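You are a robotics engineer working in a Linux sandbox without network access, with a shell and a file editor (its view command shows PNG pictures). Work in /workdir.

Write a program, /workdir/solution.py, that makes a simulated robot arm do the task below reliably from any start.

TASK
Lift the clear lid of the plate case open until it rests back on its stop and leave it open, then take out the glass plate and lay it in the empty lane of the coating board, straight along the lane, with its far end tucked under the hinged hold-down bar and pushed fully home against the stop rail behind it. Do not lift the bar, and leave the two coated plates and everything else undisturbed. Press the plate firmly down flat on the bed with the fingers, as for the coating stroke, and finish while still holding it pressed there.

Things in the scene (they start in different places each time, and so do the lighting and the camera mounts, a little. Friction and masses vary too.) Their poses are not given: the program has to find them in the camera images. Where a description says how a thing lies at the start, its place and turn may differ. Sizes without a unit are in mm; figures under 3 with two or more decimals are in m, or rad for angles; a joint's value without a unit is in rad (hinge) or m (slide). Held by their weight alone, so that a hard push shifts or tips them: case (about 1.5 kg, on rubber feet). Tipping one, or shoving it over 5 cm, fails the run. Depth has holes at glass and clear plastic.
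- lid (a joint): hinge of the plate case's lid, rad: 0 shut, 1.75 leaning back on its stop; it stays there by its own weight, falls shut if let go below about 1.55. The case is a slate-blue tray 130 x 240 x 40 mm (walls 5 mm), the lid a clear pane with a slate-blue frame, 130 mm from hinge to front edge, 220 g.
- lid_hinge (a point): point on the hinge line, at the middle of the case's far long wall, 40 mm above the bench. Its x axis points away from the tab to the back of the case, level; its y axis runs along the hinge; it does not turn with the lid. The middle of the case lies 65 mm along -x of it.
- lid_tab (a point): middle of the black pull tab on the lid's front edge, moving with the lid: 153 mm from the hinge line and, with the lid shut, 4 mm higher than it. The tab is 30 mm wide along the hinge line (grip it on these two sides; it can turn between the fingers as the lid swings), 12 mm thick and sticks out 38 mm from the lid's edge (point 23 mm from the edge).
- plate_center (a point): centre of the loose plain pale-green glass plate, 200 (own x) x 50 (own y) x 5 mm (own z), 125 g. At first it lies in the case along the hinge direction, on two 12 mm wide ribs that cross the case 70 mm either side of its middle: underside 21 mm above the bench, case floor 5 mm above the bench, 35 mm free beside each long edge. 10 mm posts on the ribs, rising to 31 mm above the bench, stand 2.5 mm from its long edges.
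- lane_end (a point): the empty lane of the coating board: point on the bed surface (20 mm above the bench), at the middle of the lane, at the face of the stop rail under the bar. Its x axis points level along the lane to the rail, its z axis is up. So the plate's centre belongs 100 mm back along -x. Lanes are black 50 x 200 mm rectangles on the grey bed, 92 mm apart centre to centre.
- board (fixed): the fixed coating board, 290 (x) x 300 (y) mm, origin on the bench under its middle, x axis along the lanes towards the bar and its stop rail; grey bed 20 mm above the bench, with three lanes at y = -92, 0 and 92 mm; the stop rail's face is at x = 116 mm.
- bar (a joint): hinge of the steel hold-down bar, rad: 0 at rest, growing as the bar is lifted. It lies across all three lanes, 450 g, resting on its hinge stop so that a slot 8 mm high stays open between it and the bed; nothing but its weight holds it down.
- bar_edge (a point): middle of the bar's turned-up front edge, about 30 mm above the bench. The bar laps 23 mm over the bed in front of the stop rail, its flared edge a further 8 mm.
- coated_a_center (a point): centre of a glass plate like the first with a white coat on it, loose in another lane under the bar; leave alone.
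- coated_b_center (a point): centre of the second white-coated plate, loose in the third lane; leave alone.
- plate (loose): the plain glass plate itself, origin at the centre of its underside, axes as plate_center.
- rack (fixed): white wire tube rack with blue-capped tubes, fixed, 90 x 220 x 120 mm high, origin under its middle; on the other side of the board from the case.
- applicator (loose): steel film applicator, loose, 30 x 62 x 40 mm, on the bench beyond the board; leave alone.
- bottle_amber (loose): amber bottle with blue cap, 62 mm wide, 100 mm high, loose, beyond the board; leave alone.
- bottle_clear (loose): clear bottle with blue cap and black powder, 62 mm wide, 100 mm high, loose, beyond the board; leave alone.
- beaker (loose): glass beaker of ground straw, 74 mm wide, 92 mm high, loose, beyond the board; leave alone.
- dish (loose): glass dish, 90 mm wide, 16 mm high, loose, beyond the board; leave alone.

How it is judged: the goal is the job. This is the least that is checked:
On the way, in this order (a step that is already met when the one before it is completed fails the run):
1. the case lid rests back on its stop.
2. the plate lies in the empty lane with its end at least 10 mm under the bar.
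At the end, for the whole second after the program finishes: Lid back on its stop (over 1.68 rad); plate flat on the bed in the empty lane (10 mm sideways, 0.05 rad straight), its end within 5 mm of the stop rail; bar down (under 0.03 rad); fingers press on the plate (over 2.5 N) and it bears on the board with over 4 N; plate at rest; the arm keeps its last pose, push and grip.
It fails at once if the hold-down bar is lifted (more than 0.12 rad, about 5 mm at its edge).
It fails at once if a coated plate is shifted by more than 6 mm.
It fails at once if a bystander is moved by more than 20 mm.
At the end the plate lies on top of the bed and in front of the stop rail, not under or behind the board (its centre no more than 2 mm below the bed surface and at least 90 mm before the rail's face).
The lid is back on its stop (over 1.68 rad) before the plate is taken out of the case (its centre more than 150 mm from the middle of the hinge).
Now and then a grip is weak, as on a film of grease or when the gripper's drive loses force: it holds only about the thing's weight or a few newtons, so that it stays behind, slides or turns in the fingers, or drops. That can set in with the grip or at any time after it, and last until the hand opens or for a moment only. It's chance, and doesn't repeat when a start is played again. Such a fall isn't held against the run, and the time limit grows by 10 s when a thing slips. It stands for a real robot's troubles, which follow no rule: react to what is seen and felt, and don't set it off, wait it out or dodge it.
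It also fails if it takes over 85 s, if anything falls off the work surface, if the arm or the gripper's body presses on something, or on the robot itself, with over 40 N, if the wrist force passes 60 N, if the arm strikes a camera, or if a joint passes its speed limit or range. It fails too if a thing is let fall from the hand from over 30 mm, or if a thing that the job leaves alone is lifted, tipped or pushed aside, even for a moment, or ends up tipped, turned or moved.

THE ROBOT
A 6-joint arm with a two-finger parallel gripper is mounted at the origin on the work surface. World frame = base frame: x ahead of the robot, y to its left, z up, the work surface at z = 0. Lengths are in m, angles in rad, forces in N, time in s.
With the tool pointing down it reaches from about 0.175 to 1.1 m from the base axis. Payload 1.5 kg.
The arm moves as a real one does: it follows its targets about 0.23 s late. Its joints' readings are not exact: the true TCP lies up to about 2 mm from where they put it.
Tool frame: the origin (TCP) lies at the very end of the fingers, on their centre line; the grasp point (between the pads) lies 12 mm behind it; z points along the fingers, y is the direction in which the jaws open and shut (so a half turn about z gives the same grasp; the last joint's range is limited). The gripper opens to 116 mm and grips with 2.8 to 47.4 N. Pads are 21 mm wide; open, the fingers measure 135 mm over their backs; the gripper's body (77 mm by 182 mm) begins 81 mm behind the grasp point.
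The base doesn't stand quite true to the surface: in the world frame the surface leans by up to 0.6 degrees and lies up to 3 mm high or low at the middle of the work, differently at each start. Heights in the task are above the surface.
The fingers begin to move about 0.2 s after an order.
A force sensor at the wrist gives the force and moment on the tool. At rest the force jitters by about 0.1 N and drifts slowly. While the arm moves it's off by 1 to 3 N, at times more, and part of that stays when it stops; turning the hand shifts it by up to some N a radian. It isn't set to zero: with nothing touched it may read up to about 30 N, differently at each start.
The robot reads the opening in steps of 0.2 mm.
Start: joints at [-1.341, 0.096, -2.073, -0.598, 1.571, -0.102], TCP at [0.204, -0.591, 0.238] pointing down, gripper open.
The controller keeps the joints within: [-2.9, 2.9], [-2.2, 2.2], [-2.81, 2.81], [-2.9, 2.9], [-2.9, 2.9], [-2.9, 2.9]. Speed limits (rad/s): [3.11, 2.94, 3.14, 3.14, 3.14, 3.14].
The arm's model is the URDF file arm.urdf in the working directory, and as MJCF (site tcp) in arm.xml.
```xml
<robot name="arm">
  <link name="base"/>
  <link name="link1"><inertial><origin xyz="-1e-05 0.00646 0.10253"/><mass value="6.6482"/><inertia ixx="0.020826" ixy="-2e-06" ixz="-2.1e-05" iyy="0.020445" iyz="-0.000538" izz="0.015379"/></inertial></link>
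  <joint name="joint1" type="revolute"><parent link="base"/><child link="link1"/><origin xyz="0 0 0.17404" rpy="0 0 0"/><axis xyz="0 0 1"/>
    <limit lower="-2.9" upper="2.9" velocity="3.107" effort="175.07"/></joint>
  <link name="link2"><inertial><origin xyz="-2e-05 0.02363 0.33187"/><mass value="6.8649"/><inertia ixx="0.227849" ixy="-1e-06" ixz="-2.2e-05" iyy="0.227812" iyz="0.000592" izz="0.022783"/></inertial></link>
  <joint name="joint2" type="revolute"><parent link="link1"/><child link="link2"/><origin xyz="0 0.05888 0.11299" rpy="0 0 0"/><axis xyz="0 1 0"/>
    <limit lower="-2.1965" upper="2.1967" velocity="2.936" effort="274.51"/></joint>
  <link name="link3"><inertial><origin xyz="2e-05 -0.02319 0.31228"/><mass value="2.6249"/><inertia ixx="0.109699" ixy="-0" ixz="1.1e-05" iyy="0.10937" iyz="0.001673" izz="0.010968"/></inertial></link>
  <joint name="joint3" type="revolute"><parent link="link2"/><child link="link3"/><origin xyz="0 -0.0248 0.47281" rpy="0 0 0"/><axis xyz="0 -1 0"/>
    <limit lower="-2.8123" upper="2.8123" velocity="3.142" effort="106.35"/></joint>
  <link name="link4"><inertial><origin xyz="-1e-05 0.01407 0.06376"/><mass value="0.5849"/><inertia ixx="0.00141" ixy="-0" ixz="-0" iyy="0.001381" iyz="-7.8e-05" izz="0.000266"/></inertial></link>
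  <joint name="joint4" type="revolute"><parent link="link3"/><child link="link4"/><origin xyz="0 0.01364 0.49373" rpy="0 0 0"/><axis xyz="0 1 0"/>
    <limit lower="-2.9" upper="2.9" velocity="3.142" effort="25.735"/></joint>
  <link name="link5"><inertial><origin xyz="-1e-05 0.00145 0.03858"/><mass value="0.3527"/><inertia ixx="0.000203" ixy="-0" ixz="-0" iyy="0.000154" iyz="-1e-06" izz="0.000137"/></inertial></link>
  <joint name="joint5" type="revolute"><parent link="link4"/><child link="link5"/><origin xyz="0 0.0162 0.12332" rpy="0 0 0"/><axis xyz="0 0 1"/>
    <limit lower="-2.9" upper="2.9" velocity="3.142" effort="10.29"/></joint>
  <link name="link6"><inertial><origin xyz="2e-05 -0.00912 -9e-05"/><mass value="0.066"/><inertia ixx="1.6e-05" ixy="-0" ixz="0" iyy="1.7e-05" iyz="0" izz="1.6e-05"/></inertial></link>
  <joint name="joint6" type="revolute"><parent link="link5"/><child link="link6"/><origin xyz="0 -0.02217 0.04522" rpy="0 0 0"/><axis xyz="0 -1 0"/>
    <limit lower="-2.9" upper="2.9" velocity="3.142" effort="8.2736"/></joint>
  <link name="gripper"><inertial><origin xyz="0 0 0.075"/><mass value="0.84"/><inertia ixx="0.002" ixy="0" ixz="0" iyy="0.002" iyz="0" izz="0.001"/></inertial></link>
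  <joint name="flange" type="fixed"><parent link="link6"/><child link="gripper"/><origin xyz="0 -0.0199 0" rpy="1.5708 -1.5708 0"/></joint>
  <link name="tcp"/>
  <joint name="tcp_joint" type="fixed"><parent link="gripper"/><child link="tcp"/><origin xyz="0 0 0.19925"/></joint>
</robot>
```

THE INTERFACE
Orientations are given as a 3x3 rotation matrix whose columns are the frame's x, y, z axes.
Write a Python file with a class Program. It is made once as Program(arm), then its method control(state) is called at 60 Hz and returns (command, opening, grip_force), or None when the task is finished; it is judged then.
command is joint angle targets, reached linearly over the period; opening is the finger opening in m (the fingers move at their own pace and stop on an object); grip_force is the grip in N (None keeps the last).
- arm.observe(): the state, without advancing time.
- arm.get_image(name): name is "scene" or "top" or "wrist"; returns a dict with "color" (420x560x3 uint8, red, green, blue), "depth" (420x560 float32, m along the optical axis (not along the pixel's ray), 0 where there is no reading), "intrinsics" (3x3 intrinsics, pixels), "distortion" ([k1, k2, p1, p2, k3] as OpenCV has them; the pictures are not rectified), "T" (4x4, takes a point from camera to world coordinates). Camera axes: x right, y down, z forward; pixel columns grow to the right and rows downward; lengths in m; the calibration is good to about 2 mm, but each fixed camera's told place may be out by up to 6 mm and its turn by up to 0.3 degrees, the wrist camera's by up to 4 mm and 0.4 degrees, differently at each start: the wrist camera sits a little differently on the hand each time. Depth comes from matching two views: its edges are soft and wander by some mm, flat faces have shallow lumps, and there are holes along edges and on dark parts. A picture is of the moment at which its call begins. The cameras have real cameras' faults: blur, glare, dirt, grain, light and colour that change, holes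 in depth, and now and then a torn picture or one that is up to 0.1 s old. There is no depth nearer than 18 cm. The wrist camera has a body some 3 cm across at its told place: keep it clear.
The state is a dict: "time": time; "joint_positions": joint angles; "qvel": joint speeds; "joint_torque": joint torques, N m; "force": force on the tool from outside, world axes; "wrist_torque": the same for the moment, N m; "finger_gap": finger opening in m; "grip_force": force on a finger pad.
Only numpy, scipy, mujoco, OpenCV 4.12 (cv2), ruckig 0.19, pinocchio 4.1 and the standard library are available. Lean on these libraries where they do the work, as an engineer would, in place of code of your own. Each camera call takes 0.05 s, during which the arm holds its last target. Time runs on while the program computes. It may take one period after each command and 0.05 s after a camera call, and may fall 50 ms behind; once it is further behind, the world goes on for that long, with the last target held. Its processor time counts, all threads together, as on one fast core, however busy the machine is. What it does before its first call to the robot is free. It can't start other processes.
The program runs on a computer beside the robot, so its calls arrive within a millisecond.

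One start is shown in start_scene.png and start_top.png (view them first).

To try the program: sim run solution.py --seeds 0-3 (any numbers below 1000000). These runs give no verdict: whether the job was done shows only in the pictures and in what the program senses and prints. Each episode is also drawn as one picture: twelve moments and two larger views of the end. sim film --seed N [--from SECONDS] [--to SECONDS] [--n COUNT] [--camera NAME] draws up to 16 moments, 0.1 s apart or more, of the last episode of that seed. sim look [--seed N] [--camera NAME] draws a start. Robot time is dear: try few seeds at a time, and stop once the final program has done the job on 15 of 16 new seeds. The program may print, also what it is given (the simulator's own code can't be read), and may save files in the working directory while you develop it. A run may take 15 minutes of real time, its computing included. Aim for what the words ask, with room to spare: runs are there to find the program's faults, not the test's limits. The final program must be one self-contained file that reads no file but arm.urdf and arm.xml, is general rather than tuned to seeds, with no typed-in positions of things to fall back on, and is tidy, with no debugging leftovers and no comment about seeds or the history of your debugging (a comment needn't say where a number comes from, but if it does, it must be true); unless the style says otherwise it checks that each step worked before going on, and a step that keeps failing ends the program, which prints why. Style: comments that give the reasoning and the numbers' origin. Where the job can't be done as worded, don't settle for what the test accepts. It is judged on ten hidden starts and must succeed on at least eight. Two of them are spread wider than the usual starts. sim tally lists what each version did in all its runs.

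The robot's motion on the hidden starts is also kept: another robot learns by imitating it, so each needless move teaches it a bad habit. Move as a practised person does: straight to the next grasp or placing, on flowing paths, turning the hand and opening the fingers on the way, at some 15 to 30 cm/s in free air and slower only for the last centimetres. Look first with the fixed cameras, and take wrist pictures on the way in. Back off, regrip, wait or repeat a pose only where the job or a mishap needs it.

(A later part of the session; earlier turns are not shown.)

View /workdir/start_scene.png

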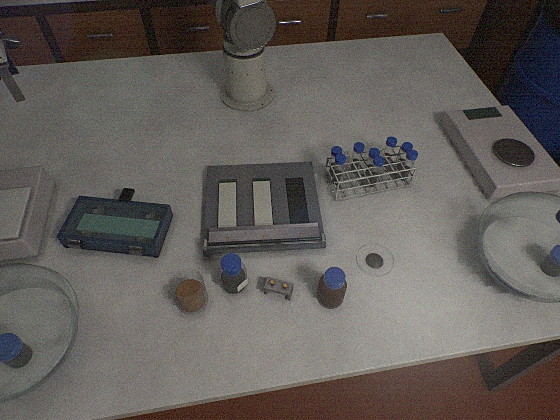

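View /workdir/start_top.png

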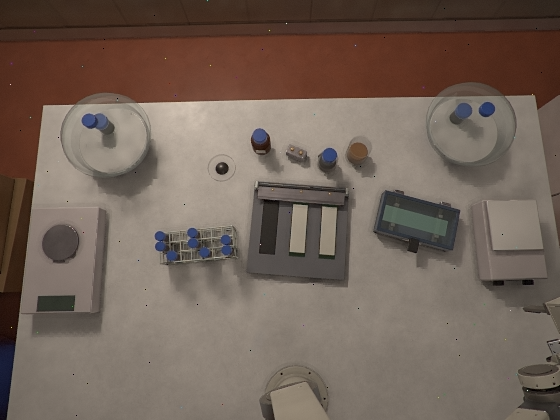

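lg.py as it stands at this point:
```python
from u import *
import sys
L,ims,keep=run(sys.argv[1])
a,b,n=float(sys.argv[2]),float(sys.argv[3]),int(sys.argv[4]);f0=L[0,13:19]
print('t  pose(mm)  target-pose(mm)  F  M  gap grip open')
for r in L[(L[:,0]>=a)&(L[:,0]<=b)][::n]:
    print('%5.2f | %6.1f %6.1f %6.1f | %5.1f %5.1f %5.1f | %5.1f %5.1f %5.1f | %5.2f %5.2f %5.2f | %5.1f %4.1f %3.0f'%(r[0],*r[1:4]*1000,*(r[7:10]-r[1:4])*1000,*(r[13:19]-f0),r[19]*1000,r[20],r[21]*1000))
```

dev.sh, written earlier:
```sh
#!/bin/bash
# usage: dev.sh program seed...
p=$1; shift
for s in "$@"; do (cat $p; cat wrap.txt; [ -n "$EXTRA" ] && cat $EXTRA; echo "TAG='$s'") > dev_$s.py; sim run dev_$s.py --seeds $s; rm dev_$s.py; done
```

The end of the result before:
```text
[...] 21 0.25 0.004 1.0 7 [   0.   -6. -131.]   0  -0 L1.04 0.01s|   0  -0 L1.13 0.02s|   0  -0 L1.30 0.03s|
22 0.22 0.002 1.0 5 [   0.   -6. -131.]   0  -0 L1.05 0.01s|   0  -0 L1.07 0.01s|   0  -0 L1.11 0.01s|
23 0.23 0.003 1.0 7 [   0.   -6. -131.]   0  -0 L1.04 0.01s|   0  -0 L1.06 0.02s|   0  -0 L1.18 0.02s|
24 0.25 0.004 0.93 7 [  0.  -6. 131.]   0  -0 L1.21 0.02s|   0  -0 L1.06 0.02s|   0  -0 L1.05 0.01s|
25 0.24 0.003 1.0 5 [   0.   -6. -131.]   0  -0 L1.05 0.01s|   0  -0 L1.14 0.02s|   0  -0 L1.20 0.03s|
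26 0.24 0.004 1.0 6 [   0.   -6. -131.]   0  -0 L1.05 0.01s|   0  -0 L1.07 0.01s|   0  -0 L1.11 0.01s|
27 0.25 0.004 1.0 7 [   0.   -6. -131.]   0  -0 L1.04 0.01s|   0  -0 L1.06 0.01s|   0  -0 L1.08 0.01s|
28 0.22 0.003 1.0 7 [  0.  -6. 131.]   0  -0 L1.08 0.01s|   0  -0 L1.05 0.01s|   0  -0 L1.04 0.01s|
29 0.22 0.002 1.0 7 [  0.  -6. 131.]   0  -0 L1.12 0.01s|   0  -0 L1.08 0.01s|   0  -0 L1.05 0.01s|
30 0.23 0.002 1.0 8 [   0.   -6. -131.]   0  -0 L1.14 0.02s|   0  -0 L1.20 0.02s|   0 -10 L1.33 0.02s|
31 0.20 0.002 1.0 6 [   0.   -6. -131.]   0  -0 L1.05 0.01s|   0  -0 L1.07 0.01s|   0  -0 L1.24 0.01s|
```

```bash
cd /workdir; for s in 9 10 1; do ./dev.sh solution.py $s > out_$s.txt & done; wait; cat out_9.txt out_10.txt out_1.txt
```

```text
seed 9: stopped at 13.82 s: the force at the wrist passed 60 N (13.82 s, 0.11 s of it while the program computed)
  peaks (forces smoothed over 0.04 s; joint_speed as a share of its limit): {'wrist_N': 63.62, 'joint_speed': 0.49}
  printed:
    2.31 refine [-1.7 -1.4 -3.9  9.7  0.   0. ] [((1.0), (-4.0)), ((1.0), (-4.0)), ((1.0), (-3.9))] z=102
      grasp [  0.    0.8  -5.9   0.    0.  130.9] 0.07 plate [  482.  -317.    20. -1436.     0.     0.]
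    8.26 refine [-6.  -1.6  0.1 -2.   0.   0. ] [((1.0), (19.6)), ((1.0), (19.6)), ((1.0), (19.6))] z=108
      grasp [  0.    0.8  -5.9   0.    0.  130.9] 0.07 plate [  479.  -312.    20. -1438.     0.     0.]
      slide (np.float64(-0.08), np.float64(0.02))
    12.54 refine [-1.4 -0.  -0.2  9.2  0.   0. ] [((1.0), (-4.2)), ((1.0), (-4.2)), ((1.0), (-4.1))] z=64
      slide (np.float64(-0.08), np.float64(0.02))
    13.43 laid; held [ 1.300e+00 -1.000e-01  6.000e+00 -1.000e-01 -0.000e+00 -1.309e+02]
    At 13.8 s: the bed is higher than it looked; trying again
    13.78 laid; held [ 1.300e+00 -1.000e-01  6.000e+00 -1.000e-01 -0.000e+00 -1.309e+02]
    At 13.8 s: the bed is higher than it looked; trying again
    13.79 laid; held [ 1.300e+00 -1.000e-01  6.000e+00 -1.000e-01 -0.000e+00 -1.309e+02]
    At 13.8 s: the bed is higher than it looked; trying again
    13.81 laid; held [ 1.300e+00 -1.000e-01  6.000e+00 -1.000e-01 -0.000e+00 -1.309e+02]
seed 9 drawn, picture: /workdir/pics/film_42_9.png
1 run
seed 10: ran (22.66 s, 0.21 s of it while the program computed)
  peaks (forces smoothed over 0.04 s; joint_speed as a share of its limit): {'wrist_N': 17.35, 'joint_speed': 0.49}
  printed:
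    4.51 refine [-0.4 -2.  -0.2 11.9  0.   0. ] [((1.0), (-0.2)), ((1.0), (-0.2)), ((1.0), (-0.2))] z=102
      grasp [   0.    -0.8   -5.9    0.     0.  -130.9] 0.07 plate [ 444.  340.   23. 1310.    0.    0.]
    10.47 refine [-2.3 -0.3 -0.2 16.1  0.   0. ] [((1.0), (23.1)), ((1.0), (23.1)), ((1.0), (23.1))] z=108
      grasp [   0.    -0.8   -5.9    0.     0.  -130.9] 0.07 plate [ 444.  338.   23. 1326.    0.    0.]
      slide (np.float64(0.08399999999999999), np.float64(0.01))
    14.94 refine [ 1.3 -0.2  0.9 10.   0.   0. ] [((1.0), (0.8)), ((1.0), (0.7)), ((1.0), (0.7))] z=64
      slide (np.float64(0.08399999999999999), np.float64(0.01))
    15.81 laid; held [  1.1   0.3   6.   -0.2   0.  130.9]
    19.29 home: hand-hold_at [17.   0.5  2. ]
    Done at 21.4 s: plate home, pressed with 11 N
      press height [16.4  0.4  4.9] mount score 1.0
seed 10 drawn, picture: /workdir/pics/film_43_10.png
1 run
seed 1: ran (26.01 s, 0.14 s of it while the program computed)
  peaks (forces smoothed over 0.04 s; joint_speed as a share of its limit): {'wrist_N': 20.94, 'joint_speed': 0.48}
  printed:
    2.14 refine [-1.5 -1.6  1.3  8.9  0.   0. ] [((1.0), (1.3)), ((1.0), (1.3)), ((1.0), (1.3))] z=103
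      grasp [  0.    0.8  -5.9   0.    0.  130.9] 0.07 plate [  388.  -349.    25. -1375.     0.     0.]
    8.09 refine [-7.9 -1.   0.6 -3.8  0.   0. ] [((1.0), (25.5)), ((1.0), (25.4)), ((1.0), (25.4))] z=108
      grasp [  0.    0.8  -5.9   0.    0.  130.9] 0.07 plate [  386.  -342.    25. -1378.     0.     0.]
    At 9.9 s: the plate slipped out of the fingers; trying again
      grasp [  0.    0.9  -5.9   0.    0.  157.1] 0.07 plate [  391.  -341.    25. -1383.     4.     7.]
    12.32 refine [ -0.2  -0.    2.5   3.1 -10.4   1.8] [((1.0), (27.1)), ((1.0), (25.4)), ((1.0), (24.4))] z=126
      grasp [  0.    0.9  -5.9   0.    0.  157.1] 0.07 plate [  391.  -341.    27. -1380.    -7.     9.]
    17.98 refine [ 1.1 -0.1 -0.3  8.7  0.   0. ] [((1.0), (1.0)), ((1.0), (1.0)), ((1.0), (1.0))] z=64
    18.86 laid; held [ 1.400e+00  1.000e-01  6.000e+00  6.000e-01  1.000e-01 -1.571e+02]
    21.74 home: hand-hold_at [16.9  0.1  2.1]
    Done at 24.7 s: plate home, pressed with 16 N
      press height [16.3  0.1  4.8] mount score 0.93
seed 1 drawn, picture: /workdir/pics/film_41_1.png
1 run
```

```bash
cd /workdir; python3 lg.py 9 12.6 14 2;  python3 lg.py 10 15.3 19.4 4
```

```bash
cd /workdir; python3 lg.py 1 2.8 5.9 8;  python3 lg.py 1 8.6 10.1 3
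```

```text
t  pose(mm)  target-pose(mm)  F  M  gap grip open
12.61 |  527.9  -89.6   55.0 |   1.4   0.2 -13.7 |  -1.4   3.6  -2.1 |  0.03 -0.19  0.02 |  49.6 10.0  30
12.64 |  528.1  -89.6   53.0 |   1.0   0.1 -14.3 |  -1.4   3.4  -1.7 |  0.02 -0.19  0.02 |  49.6 10.0  30
12.68 |  528.4  -89.6   51.0 |   0.6   0.1 -15.3 |  -1.4   3.4  -1.5 |  0.03 -0.19  0.02 |  49.6 10.0  30
12.71 |  528.5  -89.6   48.9 |   0.2  -0.0 -16.7 |  -1.1   3.1  -1.8 |  0.03 -0.19  0.01 |  49.6 10.0  30
12.74 |  528.7  -89.6   46.7 |  -0.3  -0.1 -18.1 |  -1.1   2.8  -2.1 |  0.03 -0.19  0.04 |  49.6 10.0  30
12.78 |  528.8  -89.6   44.4 |  -0.7  -0.2 -19.3 |  -1.2   2.5  -2.1 |  0.03 -0.19  0.02 |  49.6 10.0  30
12.81 |  529.0  -89.6   42.0 |  -1.1  -0.2 -20.0 |  -1.9   3.0  -1.7 |  0.03 -0.19  0.03 |  49.6 10.0  30
12.84 |  529.1  -89.6   39.3 |  -1.5  -0.2 -19.7 |  -1.0   3.2  -1.6 |  0.03 -0.20  0.03 |  49.6 10.0  30
12.88 |  529.2  -89.6   36.5 |  -1.7  -0.2 -18.1 |  -1.2   3.1  -1.1 |  0.02 -0.18  0.02 |  49.6 10.0  30
12.91 |  529.1  -89.6   33.6 |  -1.7  -0.3 -15.6 |  -1.6   3.0  -1.4 |  0.03 -0.19  0.03 |  49.6 10.0  30
12.94 |  529.0  -89.6   30.7 |  -1.6  -0.3 -12.8 |  -1.8   2.8  -1.7 |  0.04 -0.19  0.01 |  49.6 10.0  30
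12.97 |  528.8  -89.5   27.9 |  -1.4  -0.4 -10.0 |  -1.5   3.3  -1.9 |  0.03 -0.19  0.02 |  49.6 10.0  30
13.01 |  528.6  -89.4   25.4 |  -1.1  -0.5  -7.6 |  -1.3   3.2  -2.0 |  0.03 -0.19  0.02 |  49.6 10.0  30
13.04 |  528.4  -89.4   23.4 |  -1.0  -0.5  -5.6 |  -1.6   3.3  -2.3 |  0.04 -0.18  0.02 |  49.6 10.0  30
13.07 |  528.3  -89.3   21.9 |  -0.8  -0.6  -4.1 |  -1.7   3.6  -1.9 |  0.03 -0.18  0.02 |  49.6 10.0  30
13.11 |  528.3  -89.3   20.9 |  -0.8  -0.6  -3.0 |  -1.5   3.0  -1.9 |  0.03 -0.18  0.03 |  49.6 10.0  30
13.14 |  528.4  -89.3   20.2 |  -0.9  -0.5  -2.3 |  -1.8   3.0  -2.1 |  0.02 -0.18  0.02 |  49.6 10.0  30
13.18 |  528.5  -89.4   19.8 |  -1.1  -0.5  -2.0 |  -1.7   2.7  -1.9 |  0.04 -0.18  0.02 |  49.6 10.0  58
13.21 |  528.6  -89.4   19.6 |  -1.2  -0.5  -1.7 |  -1.7   2.6  -1.7 |  0.04 -0.18  0.03 |  49.6 10.0  58
13.24 |  528.8  -89.5   19.5 |  -1.4  -0.4  -1.7 |  -1.7   2.6  -1.7 |  0.03 -0.18  0.03 |  49.6 10.0  58
13.28 |  528.9  -89.5   19.5 |  -1.5  -0.4  -1.6 |  -1.4   2.9  -1.9 |  0.03 -0.19  0.02 |  49.6 10.0  58
13.31 |  529.0  -89.5   19.5 |  -1.6  -0.4  -1.6 |  -1.5   2.7  -1.8 |  0.04 -0.19  0.02 |  49.6 10.0  58
13.34 |  529.1  -89.6   19.4 |  -1.7  -0.3  -1.6 |  -1.5   2.9  -1.9 |  0.03 -0.19  0.03 |  49.6 10.0  58
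13.38 |  529.1  -89.6   19.4 |  -1.7  -0.3  -1.5 |  -1.8   2.8  -0.6 |  0.04 -0.17  0.03 |  50.0  0.1  58
13.41 |  529.3  -89.6   19.5 |  -1.9  -0.3  -1.6 |  -1.8   3.1  -0.3 |  0.03 -0.18  0.02 |  52.5  0.0  58
13.44 |  529.4  -89.6   19.5 |  -2.0  -0.3  -1.6 |  -1.5   3.0  -0.1 |  0.03 -0.20  0.02 |  55.1  0.0  58
13.47 |  529.4  -89.6   19.4 |  -1.8  -0.2  -1.6 |  -2.0   3.3  -0.4 |  0.04 -0.19  0.03 |  56.6  0.0  58
13.51 |  529.3  -89.6   19.3 |  -1.4  -0.2  -1.5 |  -1.6   2.9  -0.4 |  0.04 -0.18  0.02 |  57.4  0.0  58
13.54 |  529.3  -89.6   19.3 |  -0.5  -0.2  -1.4 |  -1.6   3.1  -0.1 |  0.02 -0.19  0.02 |  57.7  0.0  58
13.57 |  529.2  -89.6   19.1 |   1.0  -0.1  -1.3 |  -1.6   3.2  -0.4 |  0.03 -0.19  0.02 |  57.9  0.0  58
13.61 |  529.2  -89.6   19.0 |   3.1   0.1  -1.1 |  -1.5   3.0  -0.3 |  0.03 -0.18  0.02 |  57.9  0.0  58
13.64 |  529.1  -89.6   18.8 |   5.6   0.3  -0.9 |  -1.5   3.0  -0.0 |  0.04 -0.20  0.01 |  58.0  0.0  58
13.68 |  528.9  -89.5   18.5 |   8.3   0.5  -0.6 |  -1.3   3.0  -0.4 |  0.03 -0.19  0.02 |  58.0  0.0  58
13.71 |  528.7  -89.4   18.0 |  11.2   0.6  -0.2 |  -1.4   2.9  -0.3 |  0.03 -0.19  0.02 |  58.0  0.0  58
13.74 |  528.7  -89.4   17.5 |  13.8   0.8   0.4 |  -1.7   3.2  -0.7 |  0.04 -0.16  0.02 |  58.0  0.0  58
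13.78 |  529.2  -89.6   17.2 |   0.0   0.0   0.0 | -18.8  10.9  22.3 |  0.98  3.67 -0.57 |  58.0 11.1  58
13.81 |  529.5  -89.7   17.0 |   0.0   0.0   0.0 | -61.5  25.9  85.1 |  3.24 13.04 -1.17 |  57.9 42.5  58
t  pose(mm)  target-pose(mm)  F  M  gap grip open
15.31 |  474.1  103.2   33.9 |  -0.2  -0.3 -11.2 |   0.2  -1.9  -1.8 | -0.33 -0.07  0.31 |  49.6 10.0  30
15.38 |  473.6  103.1   29.2 |   0.2  -0.2  -6.4 |   0.4  -2.0  -1.3 | -0.34 -0.07  0.32 |  49.6 10.0  30
15.44 |  473.3  102.9   25.9 |   0.5  -0.0  -3.2 |   0.5  -1.7  -1.3 | -0.33 -0.07  0.32 |  49.6 10.0  30
15.51 |  473.4  102.9   24.3 |   0.4   0.0  -1.6 |   0.8  -1.9  -1.3 | -0.34 -0.07  0.32 |  49.6 10.0  30
15.57 |  473.7  102.9   23.8 |   0.2   0.0  -1.0 |   0.7  -2.3  -1.4 | -0.32 -0.06  0.33 |  49.6 10.0  58
15.64 |  474.0  102.9   23.7 |  -0.1  -0.0  -0.9 |   0.5  -2.3  -1.1 | -0.33 -0.06  0.32 |  49.6 10.0  58
15.71 |  474.1  102.9   23.6 |  -0.3  -0.0  -0.9 |   0.5  -2.1  -1.1 | -0.33 -0.07  0.32 |  49.6 10.0  58
15.78 |  474.3  102.9   23.6 |  -0.4  -0.0  -0.8 |   0.8  -2.1  -0.1 | -0.32 -0.09  0.32 |  51.2  0.0  58
15.84 |  474.4  102.9   23.6 |  -0.5  -0.1  -0.8 |   0.7  -2.3  -0.3 | -0.31 -0.07  0.32 |  56.1  0.0  58
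15.91 |  474.3  102.9   23.4 |   0.4  -0.1  -0.7 |   0.7  -2.6  -0.0 | -0.32 -0.08  0.32 |  57.5  0.0  58
15.97 |  474.2  102.9   23.2 |   3.1  -0.3  -0.5 |   0.4  -2.3   0.2 | -0.32 -0.07  0.32 |  57.9  0.0  58
16.04 |  474.4  102.9   23.0 |   6.4  -0.7  -0.3 |   0.5  -2.5   0.1 | -0.32 -0.06  0.32 |  58.0  0.0  58
16.11 |  475.9  102.9   23.1 |   7.8  -0.9  -0.4 |   0.7  -2.6  -0.3 | -0.32 -0.06  0.31 |  58.0  0.0  58
16.18 |  478.6  102.7   23.5 |   6.2  -0.8  -0.7 |   0.5  -2.6  -0.2 | -0.32 -0.07  0.31 |  58.0  0.0  58
16.24 |  481.8  102.5   24.0 |   3.1  -0.6  -1.2 |   1.2  -2.3   0.5 | -0.31 -0.10  0.32 |  58.0  0.0  58
16.31 |  483.8  102.2   23.8 |   1.1  -0.3  -1.1 |   0.5  -1.8  -0.3 | -0.32 -0.09  0.31 |  58.0  0.0  58
16.38 |  484.6  102.1   23.5 |   0.3  -0.2  -0.8 |   0.8  -2.2  -0.0 | -0.33 -0.07  0.32 |  58.0  0.0  58
16.44 |  484.9  102.0   23.3 |  -0.0  -0.1  -0.5 |   0.9  -2.1   0.0 | -0.33 -0.07  0.32 |  58.0  0.0  30
16.51 |  484.9  101.9   23.1 |   0.0  -0.0  -0.3 |   0.7  -2.0  -0.3 | -0.34 -0.07  0.31 |  58.0  0.0  30
16.57 |  484.8  101.9   22.9 |   0.1  -0.0  -0.2 |   0.8  -2.1  -0.2 | -0.32 -0.07  0.30 |  58.0  0.0  30
16.64 |  484.8  101.9   22.9 |   0.1  -0.0  -0.1 |   0.6  -2.1   0.2 | -0.32 -0.07  0.32 |  57.5  0.0  30
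16.71 |  484.9  101.9   22.9 |   0.0  -0.0  -0.1 |   0.6  -2.0   0.1 | -0.32 -0.08  0.31 |  51.8  0.0  30
16.77 |  484.9  101.9   22.9 |   0.0  -0.0  -0.1 |   0.3  -2.4   0.4 | -0.37 -0.00  0.32 |  49.4 10.0  30
16.84 |  484.9  101.9   22.9 |  -0.0  -0.0  -0.1 |   0.2  -2.3   0.8 | -0.36  0.02  0.31 |  49.4 10.0  30
16.91 |  484.9  101.9   22.9 |   0.1  -0.0   0.0 |   0.2  -2.3   1.1 | -0.34  0.02  0.32 |  49.4 10.0  30
16.98 |  485.0  101.9   22.9 |   1.3  -0.1   0.6 |   0.2  -2.3   1.1 | -0.33  0.03  0.32 |  49.4 10.0  30
17.04 |  485.0  101.9   22.8 |   4.3  -0.4   0.7 |   0.0  -2.2   1.0 | -0.34  0.04  0.31 |  49.4 10.0  30
17.11 |  485.4  101.9   22.9 |   7.9  -0.8   0.7 |   0.4  -2.0  -1.1 | -0.33 -0.05  0.32 |  49.4 10.0  30
17.18 |  486.7  101.8   22.9 |  10.6  -1.0   0.6 |  -0.3  -2.2  -0.7 | -0.32 -0.05  0.31 |  49.4 10.0  30
17.24 |  489.3  101.5   23.1 |  11.9  -1.1   0.5 |   0.2  -2.3  -0.9 | -0.33 -0.05  0.32 |  49.4 10.0  30
17.31 |  492.8  101.1   23.3 |  12.5  -1.1   0.3 |  -0.1  -2.0  -1.6 | -0.32 -0.08  0.31 |  49.4 10.0  30
17.38 |  496.6  100.8   23.4 |  12.7  -1.1   0.1 |   0.1  -2.3  -0.7 | -0.32 -0.09  0.31 |  49.4 10.0  30
17.44 |  500.4  100.4   23.5 |  12.8  -1.1   0.1 |   0.7  -2.3  -1.0 | -0.32 -0.09  0.32 |  49.4 10.0  30
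17.51 |  504.3  100.1   23.5 |  12.9  -1.2   0.1 |   1.0  -1.6  -1.5 | -0.33 -0.09  0.31 |  49.4 10.0  30
17.57 |  508.1   99.8   23.5 |  13.0  -1.2   0.1 |   1.2  -2.1  -1.5 | -0.33 -0.09  0.31 |  49.4 10.0  30
17.64 |  512.0   99.4   23.5 |  12.4  -1.1   0.1 |   0.3  -2.1  -1.2 | -0.33 -0.08  0.31 |  49.4 10.0  30
17.71 |  515.9   99.1   23.5 |   9.8  -0.9   0.1 |   0.2  -2.4  -1.4 | -0.33 -0.09  0.31 |  49.4 10.0  30
17.77 |  519.4   98.8   23.6 |   6.3  -0.6  -0.0 |   0.6  -2.1  -1.4 | -0.33 -0.11  0.32 |  49.4 10.0  30
17.84 |  522.2   98.5   23.6 |   3.6  -0.1  -0.1 |   1.3  -2.0  -1.3 | -0.33 -0.11  0.31 |  49.4 10.0  30
17.91 |  523.8   98.4   23.6 |   2.1   1.6  -0.1 |   1.0  -2.7  -1.4 | -0.33 -0.12  0.31 |  49.4 10.0  30
17.98 |  524.6   98.4   23.6 |   1.6   4.3  -0.0 |   0.8  -2.5  -1.0 | -0.33 -0.10  0.33 |  49.4 10.0  30
18.04 |  525.1   98.5   23.5 |   1.3   6.7   0.1 |   0.5  -2.4  -1.2 | -0.34 -0.09  0.32 |  49.4 10.0  30
18.11 |  525.6   98.5   23.5 |   0.8   7.6   0.1 |   0.3  -2.7  -1.6 | -0.37 -0.11  0.30 |  49.4 10.0  30
18.18 |  526.2   99.5   23.5 |   0.3   6.7   0.0 |   0.4  -2.6  -1.4 | -0.34 -0.10  0.32 |  49.4 10.0  30
18.24 |  526.6  101.1   23.6 |   0.3   5.0  -0.0 |   0.7  -2.5  -1.4 | -0.31 -0.10  0.32 |  49.4 10.0  30
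18.31 |  526.7  102.7   23.6 |   1.2   3.3  -0.1 |   0.4  -2.1  -1.3 | -0.32 -0.09  0.31 |  49.4 10.0  30
18.38 |  526.8  103.9   23.6 |   2.1   2.0  -0.0 |   0.5  -2.3  -1.1 | -0.32 -0.07  0.32 |  49.4 10.0  30
18.44 |  527.2  104.7   23.5 |   2.7   1.1   0.0 |   0.4  -1.9  -1.3 | -0.32 -0.08  0.32 |  49.4 10.0  30
18.51 |  527.9  105.2   23.5 |   3.0   0.6   0.0 |   0.7  -2.4  -1.5 | -0.33 -0.09  0.32 |  49.4 10.0  30
18.57 |  528.7  105.4   23.5 |   3.1   0.2   0.0 |   0.1  -2.4  -1.7 | -0.31 -0.10  0.32 |  49.4 10.0  30
18.64 |  529.7  105.6   23.6 |   3.2  -0.0  -0.0 |   0.3  -2.4  -1.7 | -0.33 -0.08  0.30 |  49.4 10.0  30
18.71 |  530.6  105.6   23.6 |   3.2  -0.2  -0.0 |   0.4  -2.2  -1.4 | -0.32 -0.09  0.31 |  49.4 10.0  30
18.77 |  531.6  105.7   23.6 |   3.3  -0.3   0.0 |   0.4  -2.3  -1.6 | -0.33 -0.09  0.32 |  49.4 10.0  30
18.84 |  532.5  105.8   23.5 |   3.3  -0.5   0.0 |   0.4  -2.2  -1.6 | -0.33 -0.10  0.31 |  49.4 10.0  30
18.91 |  533.5  105.8   23.5 |   3.4  -0.7   0.0 |   0.2  -2.0  -1.2 | -0.32 -0.09  0.30 |  49.4 10.0  30
18.98 |  534.0  105.9   23.2 |   3.9  -0.8   0.3 |  -2.9  -1.7  -0.3 | -0.23  0.63  0.32 |  49.4 10.0  30
19.04 |  534.1  105.9   22.8 |  -0.1  -0.0   0.1 | -10.5  -2.4   9.5 | -0.35  2.30  0.32 |  49.4 10.0  58
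19.11 |  534.3  105.9   22.7 |  -0.3  -0.0   0.2 | -12.3  -3.0  11.9 | -0.48  2.73  0.35 |  49.6 10.0  58
19.18 |  534.3  105.9   22.7 |  -0.3  -0.0   0.2 | -12.0  -3.0  12.1 | -0.45  2.64  0.35 |  49.6 10.0  58
19.24 |  534.5  105.9   22.7 |  -0.5  -0.0   0.2 |   0.6  -2.2   0.1 | -0.32 -0.07  0.31 |  50.0  0.1  58
19.31 |  534.5  105.9   22.7 |  -0.5  -0.0   0.1 |   0.3  -2.2   0.1 | -0.31 -0.06  0.31 |  55.1  0.0  58
19.38 |  534.5  105.9   22.7 |  -0.5   0.0   0.6 |   0.8  -2.2  -0.1 | -0.33 -0.09  0.31 |  57.2  0.0  58
```

```text
t  pose(mm)  target-pose(mm)  F  M  gap grip open
 2.81 |  303.2 -364.6   35.5 |  -1.1  -2.0  -2.1 |   1.4   6.5   0.1 | -0.02  0.04 -0.07 |  60.0  0.0  60
 2.94 |  302.8 -365.6   34.3 |  -0.7  -1.0  -1.0 |   0.9   6.3   0.2 | -0.03  0.04 -0.06 |  60.0  0.0  10
 3.08 |  302.5 -366.3   34.1 |  -0.3  -0.3  -0.7 |   1.3   6.4   0.2 | -0.02  0.04 -0.06 |  59.5  0.0  10
 3.21 |  302.2 -366.4   33.7 |  -0.1  -0.2  -0.4 |   1.7   6.4  -0.3 | -0.03  0.04 -0.07 |  45.8  0.0  10
 3.34 |  302.0 -366.6   33.5 |   0.1  -0.0  -0.2 |   1.2   6.3  -1.8 |  0.11  0.11 -0.08 |  30.0  6.0  10
 3.48 |  302.0 -366.5   33.5 |   0.1  -0.0  -0.1 |   2.0   6.0   1.6 | -0.11 -0.07 -0.09 |  30.0  6.0  10
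 3.61 |  302.0 -366.5   33.4 |   0.2  -0.0   2.7 |   1.7   6.2   1.8 | -0.11 -0.06 -0.09 |  30.0  6.0  10
 3.74 |  302.0 -366.5   33.7 |   1.5   0.2  16.8 |   2.8   5.7  -1.6 | -0.21 -0.22 -0.10 |  30.0  6.0  10
 3.88 |  301.4 -365.5   40.3 |   6.9   0.2  32.8 |   5.8   3.7  -3.3 | -0.61 -0.85 -0.15 |  30.0  6.0  10
 4.01 |  301.7 -364.6   56.1 |  15.1   0.9  39.4 |   4.4   3.5  -3.5 | -0.72 -0.64 -0.15 |  30.0  6.0  10
 4.14 |  306.6 -363.7   76.1 |  22.0   2.4  40.2 |  -0.0   4.9  -1.0 | -0.45  0.44 -0.14 |  30.0  6.0  10
 4.28 |  315.3 -362.0   96.5 |  28.2   3.7  38.4 |  -2.9   5.5   0.2 | -0.25  1.10 -0.15 |  30.0  6.0  10
 4.41 |  327.4 -359.8  115.7 |  33.5   4.9  35.1 |  -5.8   6.9   3.4 |  0.05  1.52 -0.16 |  30.0  6.0  10
 4.54 |  342.8 -357.0  133.2 |  37.9   6.0  30.8 |  -5.2   8.6   4.6 |  0.43  1.58 -0.14 |  30.0  6.0  10
 4.67 |  360.8 -353.7  148.1 |  41.4   7.0  25.6 |  -5.2   9.3   5.0 |  0.79  1.53 -0.14 |  30.0  6.0  10
 4.81 |  381.1 -349.9  160.5 |  43.9   7.8  19.3 |  -1.7   9.4   1.3 |  0.60  0.74 -0.18 |  30.0  6.0  10
 4.94 |  404.2 -345.7  171.8 |  44.2   8.2  10.5 |   0.5   9.0  -2.5 |  0.53  0.29 -0.18 |  30.0  6.0  10
 5.08 |  429.9 -341.0  178.5 |  39.6   7.7   2.8 |  -1.5  13.3   0.7 |  1.36  0.60 -0.18 |  30.0  6.0  10
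 5.21 |  452.7 -336.8  180.5 |  26.8   5.5  -0.7 |   0.4  10.4  -0.7 |  0.78  0.38 -0.14 |  30.0  6.0  10
 5.34 |  468.7 -333.8  179.9 |  11.9   2.7  -0.3 |   0.4   7.0  -2.8 |  0.20  0.27 -0.12 |  30.0  6.0  10
 5.47 |  475.9 -332.4  179.2 |   4.7   1.3   0.4 |   0.6   4.0  -5.6 | -0.51  0.22 -0.09 |  30.0  6.0  10
 5.61 |  478.0 -331.7  179.0 |   2.5   0.6   0.7 |   0.2   3.9  -6.9 | -0.57  0.26 -0.07 |  30.0  6.0  70
 5.74 |  479.1 -331.3  179.1 |   1.5   0.2   0.5 |   1.0   6.7  -0.6 | -0.01  0.05 -0.07 |  30.5  0.0  70
 5.88 |  481.0 -331.9  180.9 |  -0.9   0.7  -1.3 |   1.2   6.2   0.0 | -0.03  0.04 -0.06 |  44.2  0.0  70
t  pose(mm)  target-pose(mm)  F  M  gap grip open
 8.61 |  385.3 -345.1   45.1 |   1.4   3.4 -21.0 |  -1.1   0.4  -0.2 | -0.03  0.09 -0.00 |  69.9  0.0  70
 8.66 |  385.0 -344.7   40.2 |   1.7   3.0 -18.9 |  -1.4  -0.2  -0.2 | -0.04  0.09 -0.00 |  69.9  0.0  70
 8.71 |  384.8 -344.4   35.4 |   1.9   2.7 -15.4 |  -0.9  -0.6  -0.1 | -0.04  0.08 -0.01 |  69.9  0.0  70
 8.76 |  384.6 -344.0   30.9 |   2.1   2.3 -11.3 |  -0.6  -0.4  -0.1 | -0.04  0.09 -0.01 |  69.9  0.0  70
 8.81 |  384.5 -343.3   27.0 |   2.2   1.6  -7.4 |  -0.7  -0.5  -0.0 | -0.05  0.09 -0.01 |  69.9  0.0  70
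 8.86 |  384.6 -342.6   24.0 |   2.1   0.9  -4.5 |  -1.1  -0.8   0.2 | -0.05  0.08  0.00 |  69.9  0.0  70
 8.91 |  384.8 -342.0   22.1 |   1.9   0.3  -2.5 |  -1.4  -0.6  -0.5 | -0.04  0.09  0.00 |  69.9  0.0  70
 8.96 |  385.1 -341.7   21.0 |   1.6  -0.0  -1.5 |  -1.3  -0.2  -0.2 | -0.04  0.09 -0.01 |  69.9  0.0  70
 9.01 |  385.4 -341.5   20.5 |   1.2  -0.2  -0.9 |  -1.1  -0.3  -0.2 | -0.04  0.08 -0.00 |  69.9  0.0  30
 9.06 |  385.8 -341.3   20.2 |   0.9  -0.4  -0.7 |  -0.8  -0.4   0.0 | -0.04  0.08 -0.00 |  69.9  0.0  30
 9.11 |  386.0 -341.3   20.1 |   0.7  -0.4  -0.6 |  -0.8  -0.7   0.2 | -0.04  0.08 -0.01 |  69.9  0.0  30
 9.16 |  386.1 -341.2   20.0 |   0.5  -0.5  -0.5 |  -0.9  -0.6   0.4 | -0.04  0.08 -0.00 |  69.9  0.0  30
 9.21 |  386.2 -341.1   19.9 |   0.4  -0.6  -0.4 |  -1.0  -0.5   0.5 | -0.04  0.08 -0.00 |  69.4  0.0  30
 9.26 |  386.3 -341.1   19.8 |   0.4  -0.6  -0.3 |  -0.9  -0.3   0.5 | -0.04  0.09 -0.00 |  65.5  0.0  30
 9.31 |  386.3 -341.0   19.7 |   0.4  -0.7  -0.2 |  -0.9  -0.2   0.2 | -0.04  0.07  0.00 |  60.0  0.0  30
 9.36 |  386.3 -341.0   19.6 |   0.4  -0.7  -0.0 |  -1.0  -0.4   0.3 | -0.04  0.09 -0.01 |  53.6  0.0  30
 9.41 |  386.3 -341.0   19.5 |   0.4  -0.7   0.0 |  -2.1   0.3   2.7 |  0.07  0.18  0.01 |  49.6 10.0  30
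 9.46 |  386.3 -341.0   19.5 |   0.4  -0.7   0.0 |  -1.9   0.3   2.7 |  0.15  0.16  0.03 |  49.6 10.0  30
 9.51 |  386.3 -341.0   19.5 |   0.3  -0.7   0.0 |  -2.0   0.4   3.4 |  0.17  0.16  0.03 |  49.6 10.0  30
 9.56 |  386.3 -341.0   19.5 |   0.3  -0.7   0.1 |  -2.0   0.6   4.4 |  0.21  0.18  0.03 |  49.6 10.0  30
 9.61 |  386.3 -341.0   19.4 |   0.3  -0.7   0.6 |  -0.6  -0.3   0.8 | -0.06 -0.05 -0.02 |  49.7  6.3  30
 9.66 |  386.3 -341.0   19.3 |   0.4  -0.7   2.1 |  -0.7  -0.4   0.9 | -0.03 -0.05 -0.01 |  49.7  5.1  30
 9.71 |  386.3 -341.0   19.3 |   0.4  -0.7   5.3 |  -0.5  -0.2   0.7 | -0.02 -0.04 -0.00 |  49.7  5.0  30
 9.76 |  386.3 -341.0   19.3 |   0.4  -0.7  10.3 |  -0.6  -0.3   0.7 | -0.03 -0.05 -0.01 |  49.7  4.9  30
 9.81 |  386.3 -341.0   19.5 |   0.4  -0.7  16.7 |  -1.0  -0.5  -0.1 | -0.05  0.12 -0.01 |  49.7  4.9  30
 9.86 |  386.0 -340.6   20.5 |   0.7  -1.1  23.0 |  -0.7  -0.5  -0.9 | -0.04  0.04 -0.00 |  49.7  4.9  30
 9.91 |  385.8 -340.4   23.1 |   0.9  -1.3  27.8 |  -1.5  -0.3  -1.3 | -0.05  0.17 -0.00 |  49.7  4.9  30
 9.96 |  384.9 -341.4   27.6 |   1.8  -0.3  28.1 | -13.4  -3.1  -0.8 | -0.53  2.44  0.01 |  40.4  5.1  70
10.01 |  386.0 -341.7   33.9 |   0.7  -0.0  22.0 |  -0.1   0.1   0.3 | -0.01  0.02 -0.00 |  33.9  0.0  70
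10.06 |  386.9 -342.9   41.0 |  -0.3   1.2  16.1 |  -0.3  -0.0   0.9 | -0.04  0.05 -0.01 |  31.5  0.0  70
```

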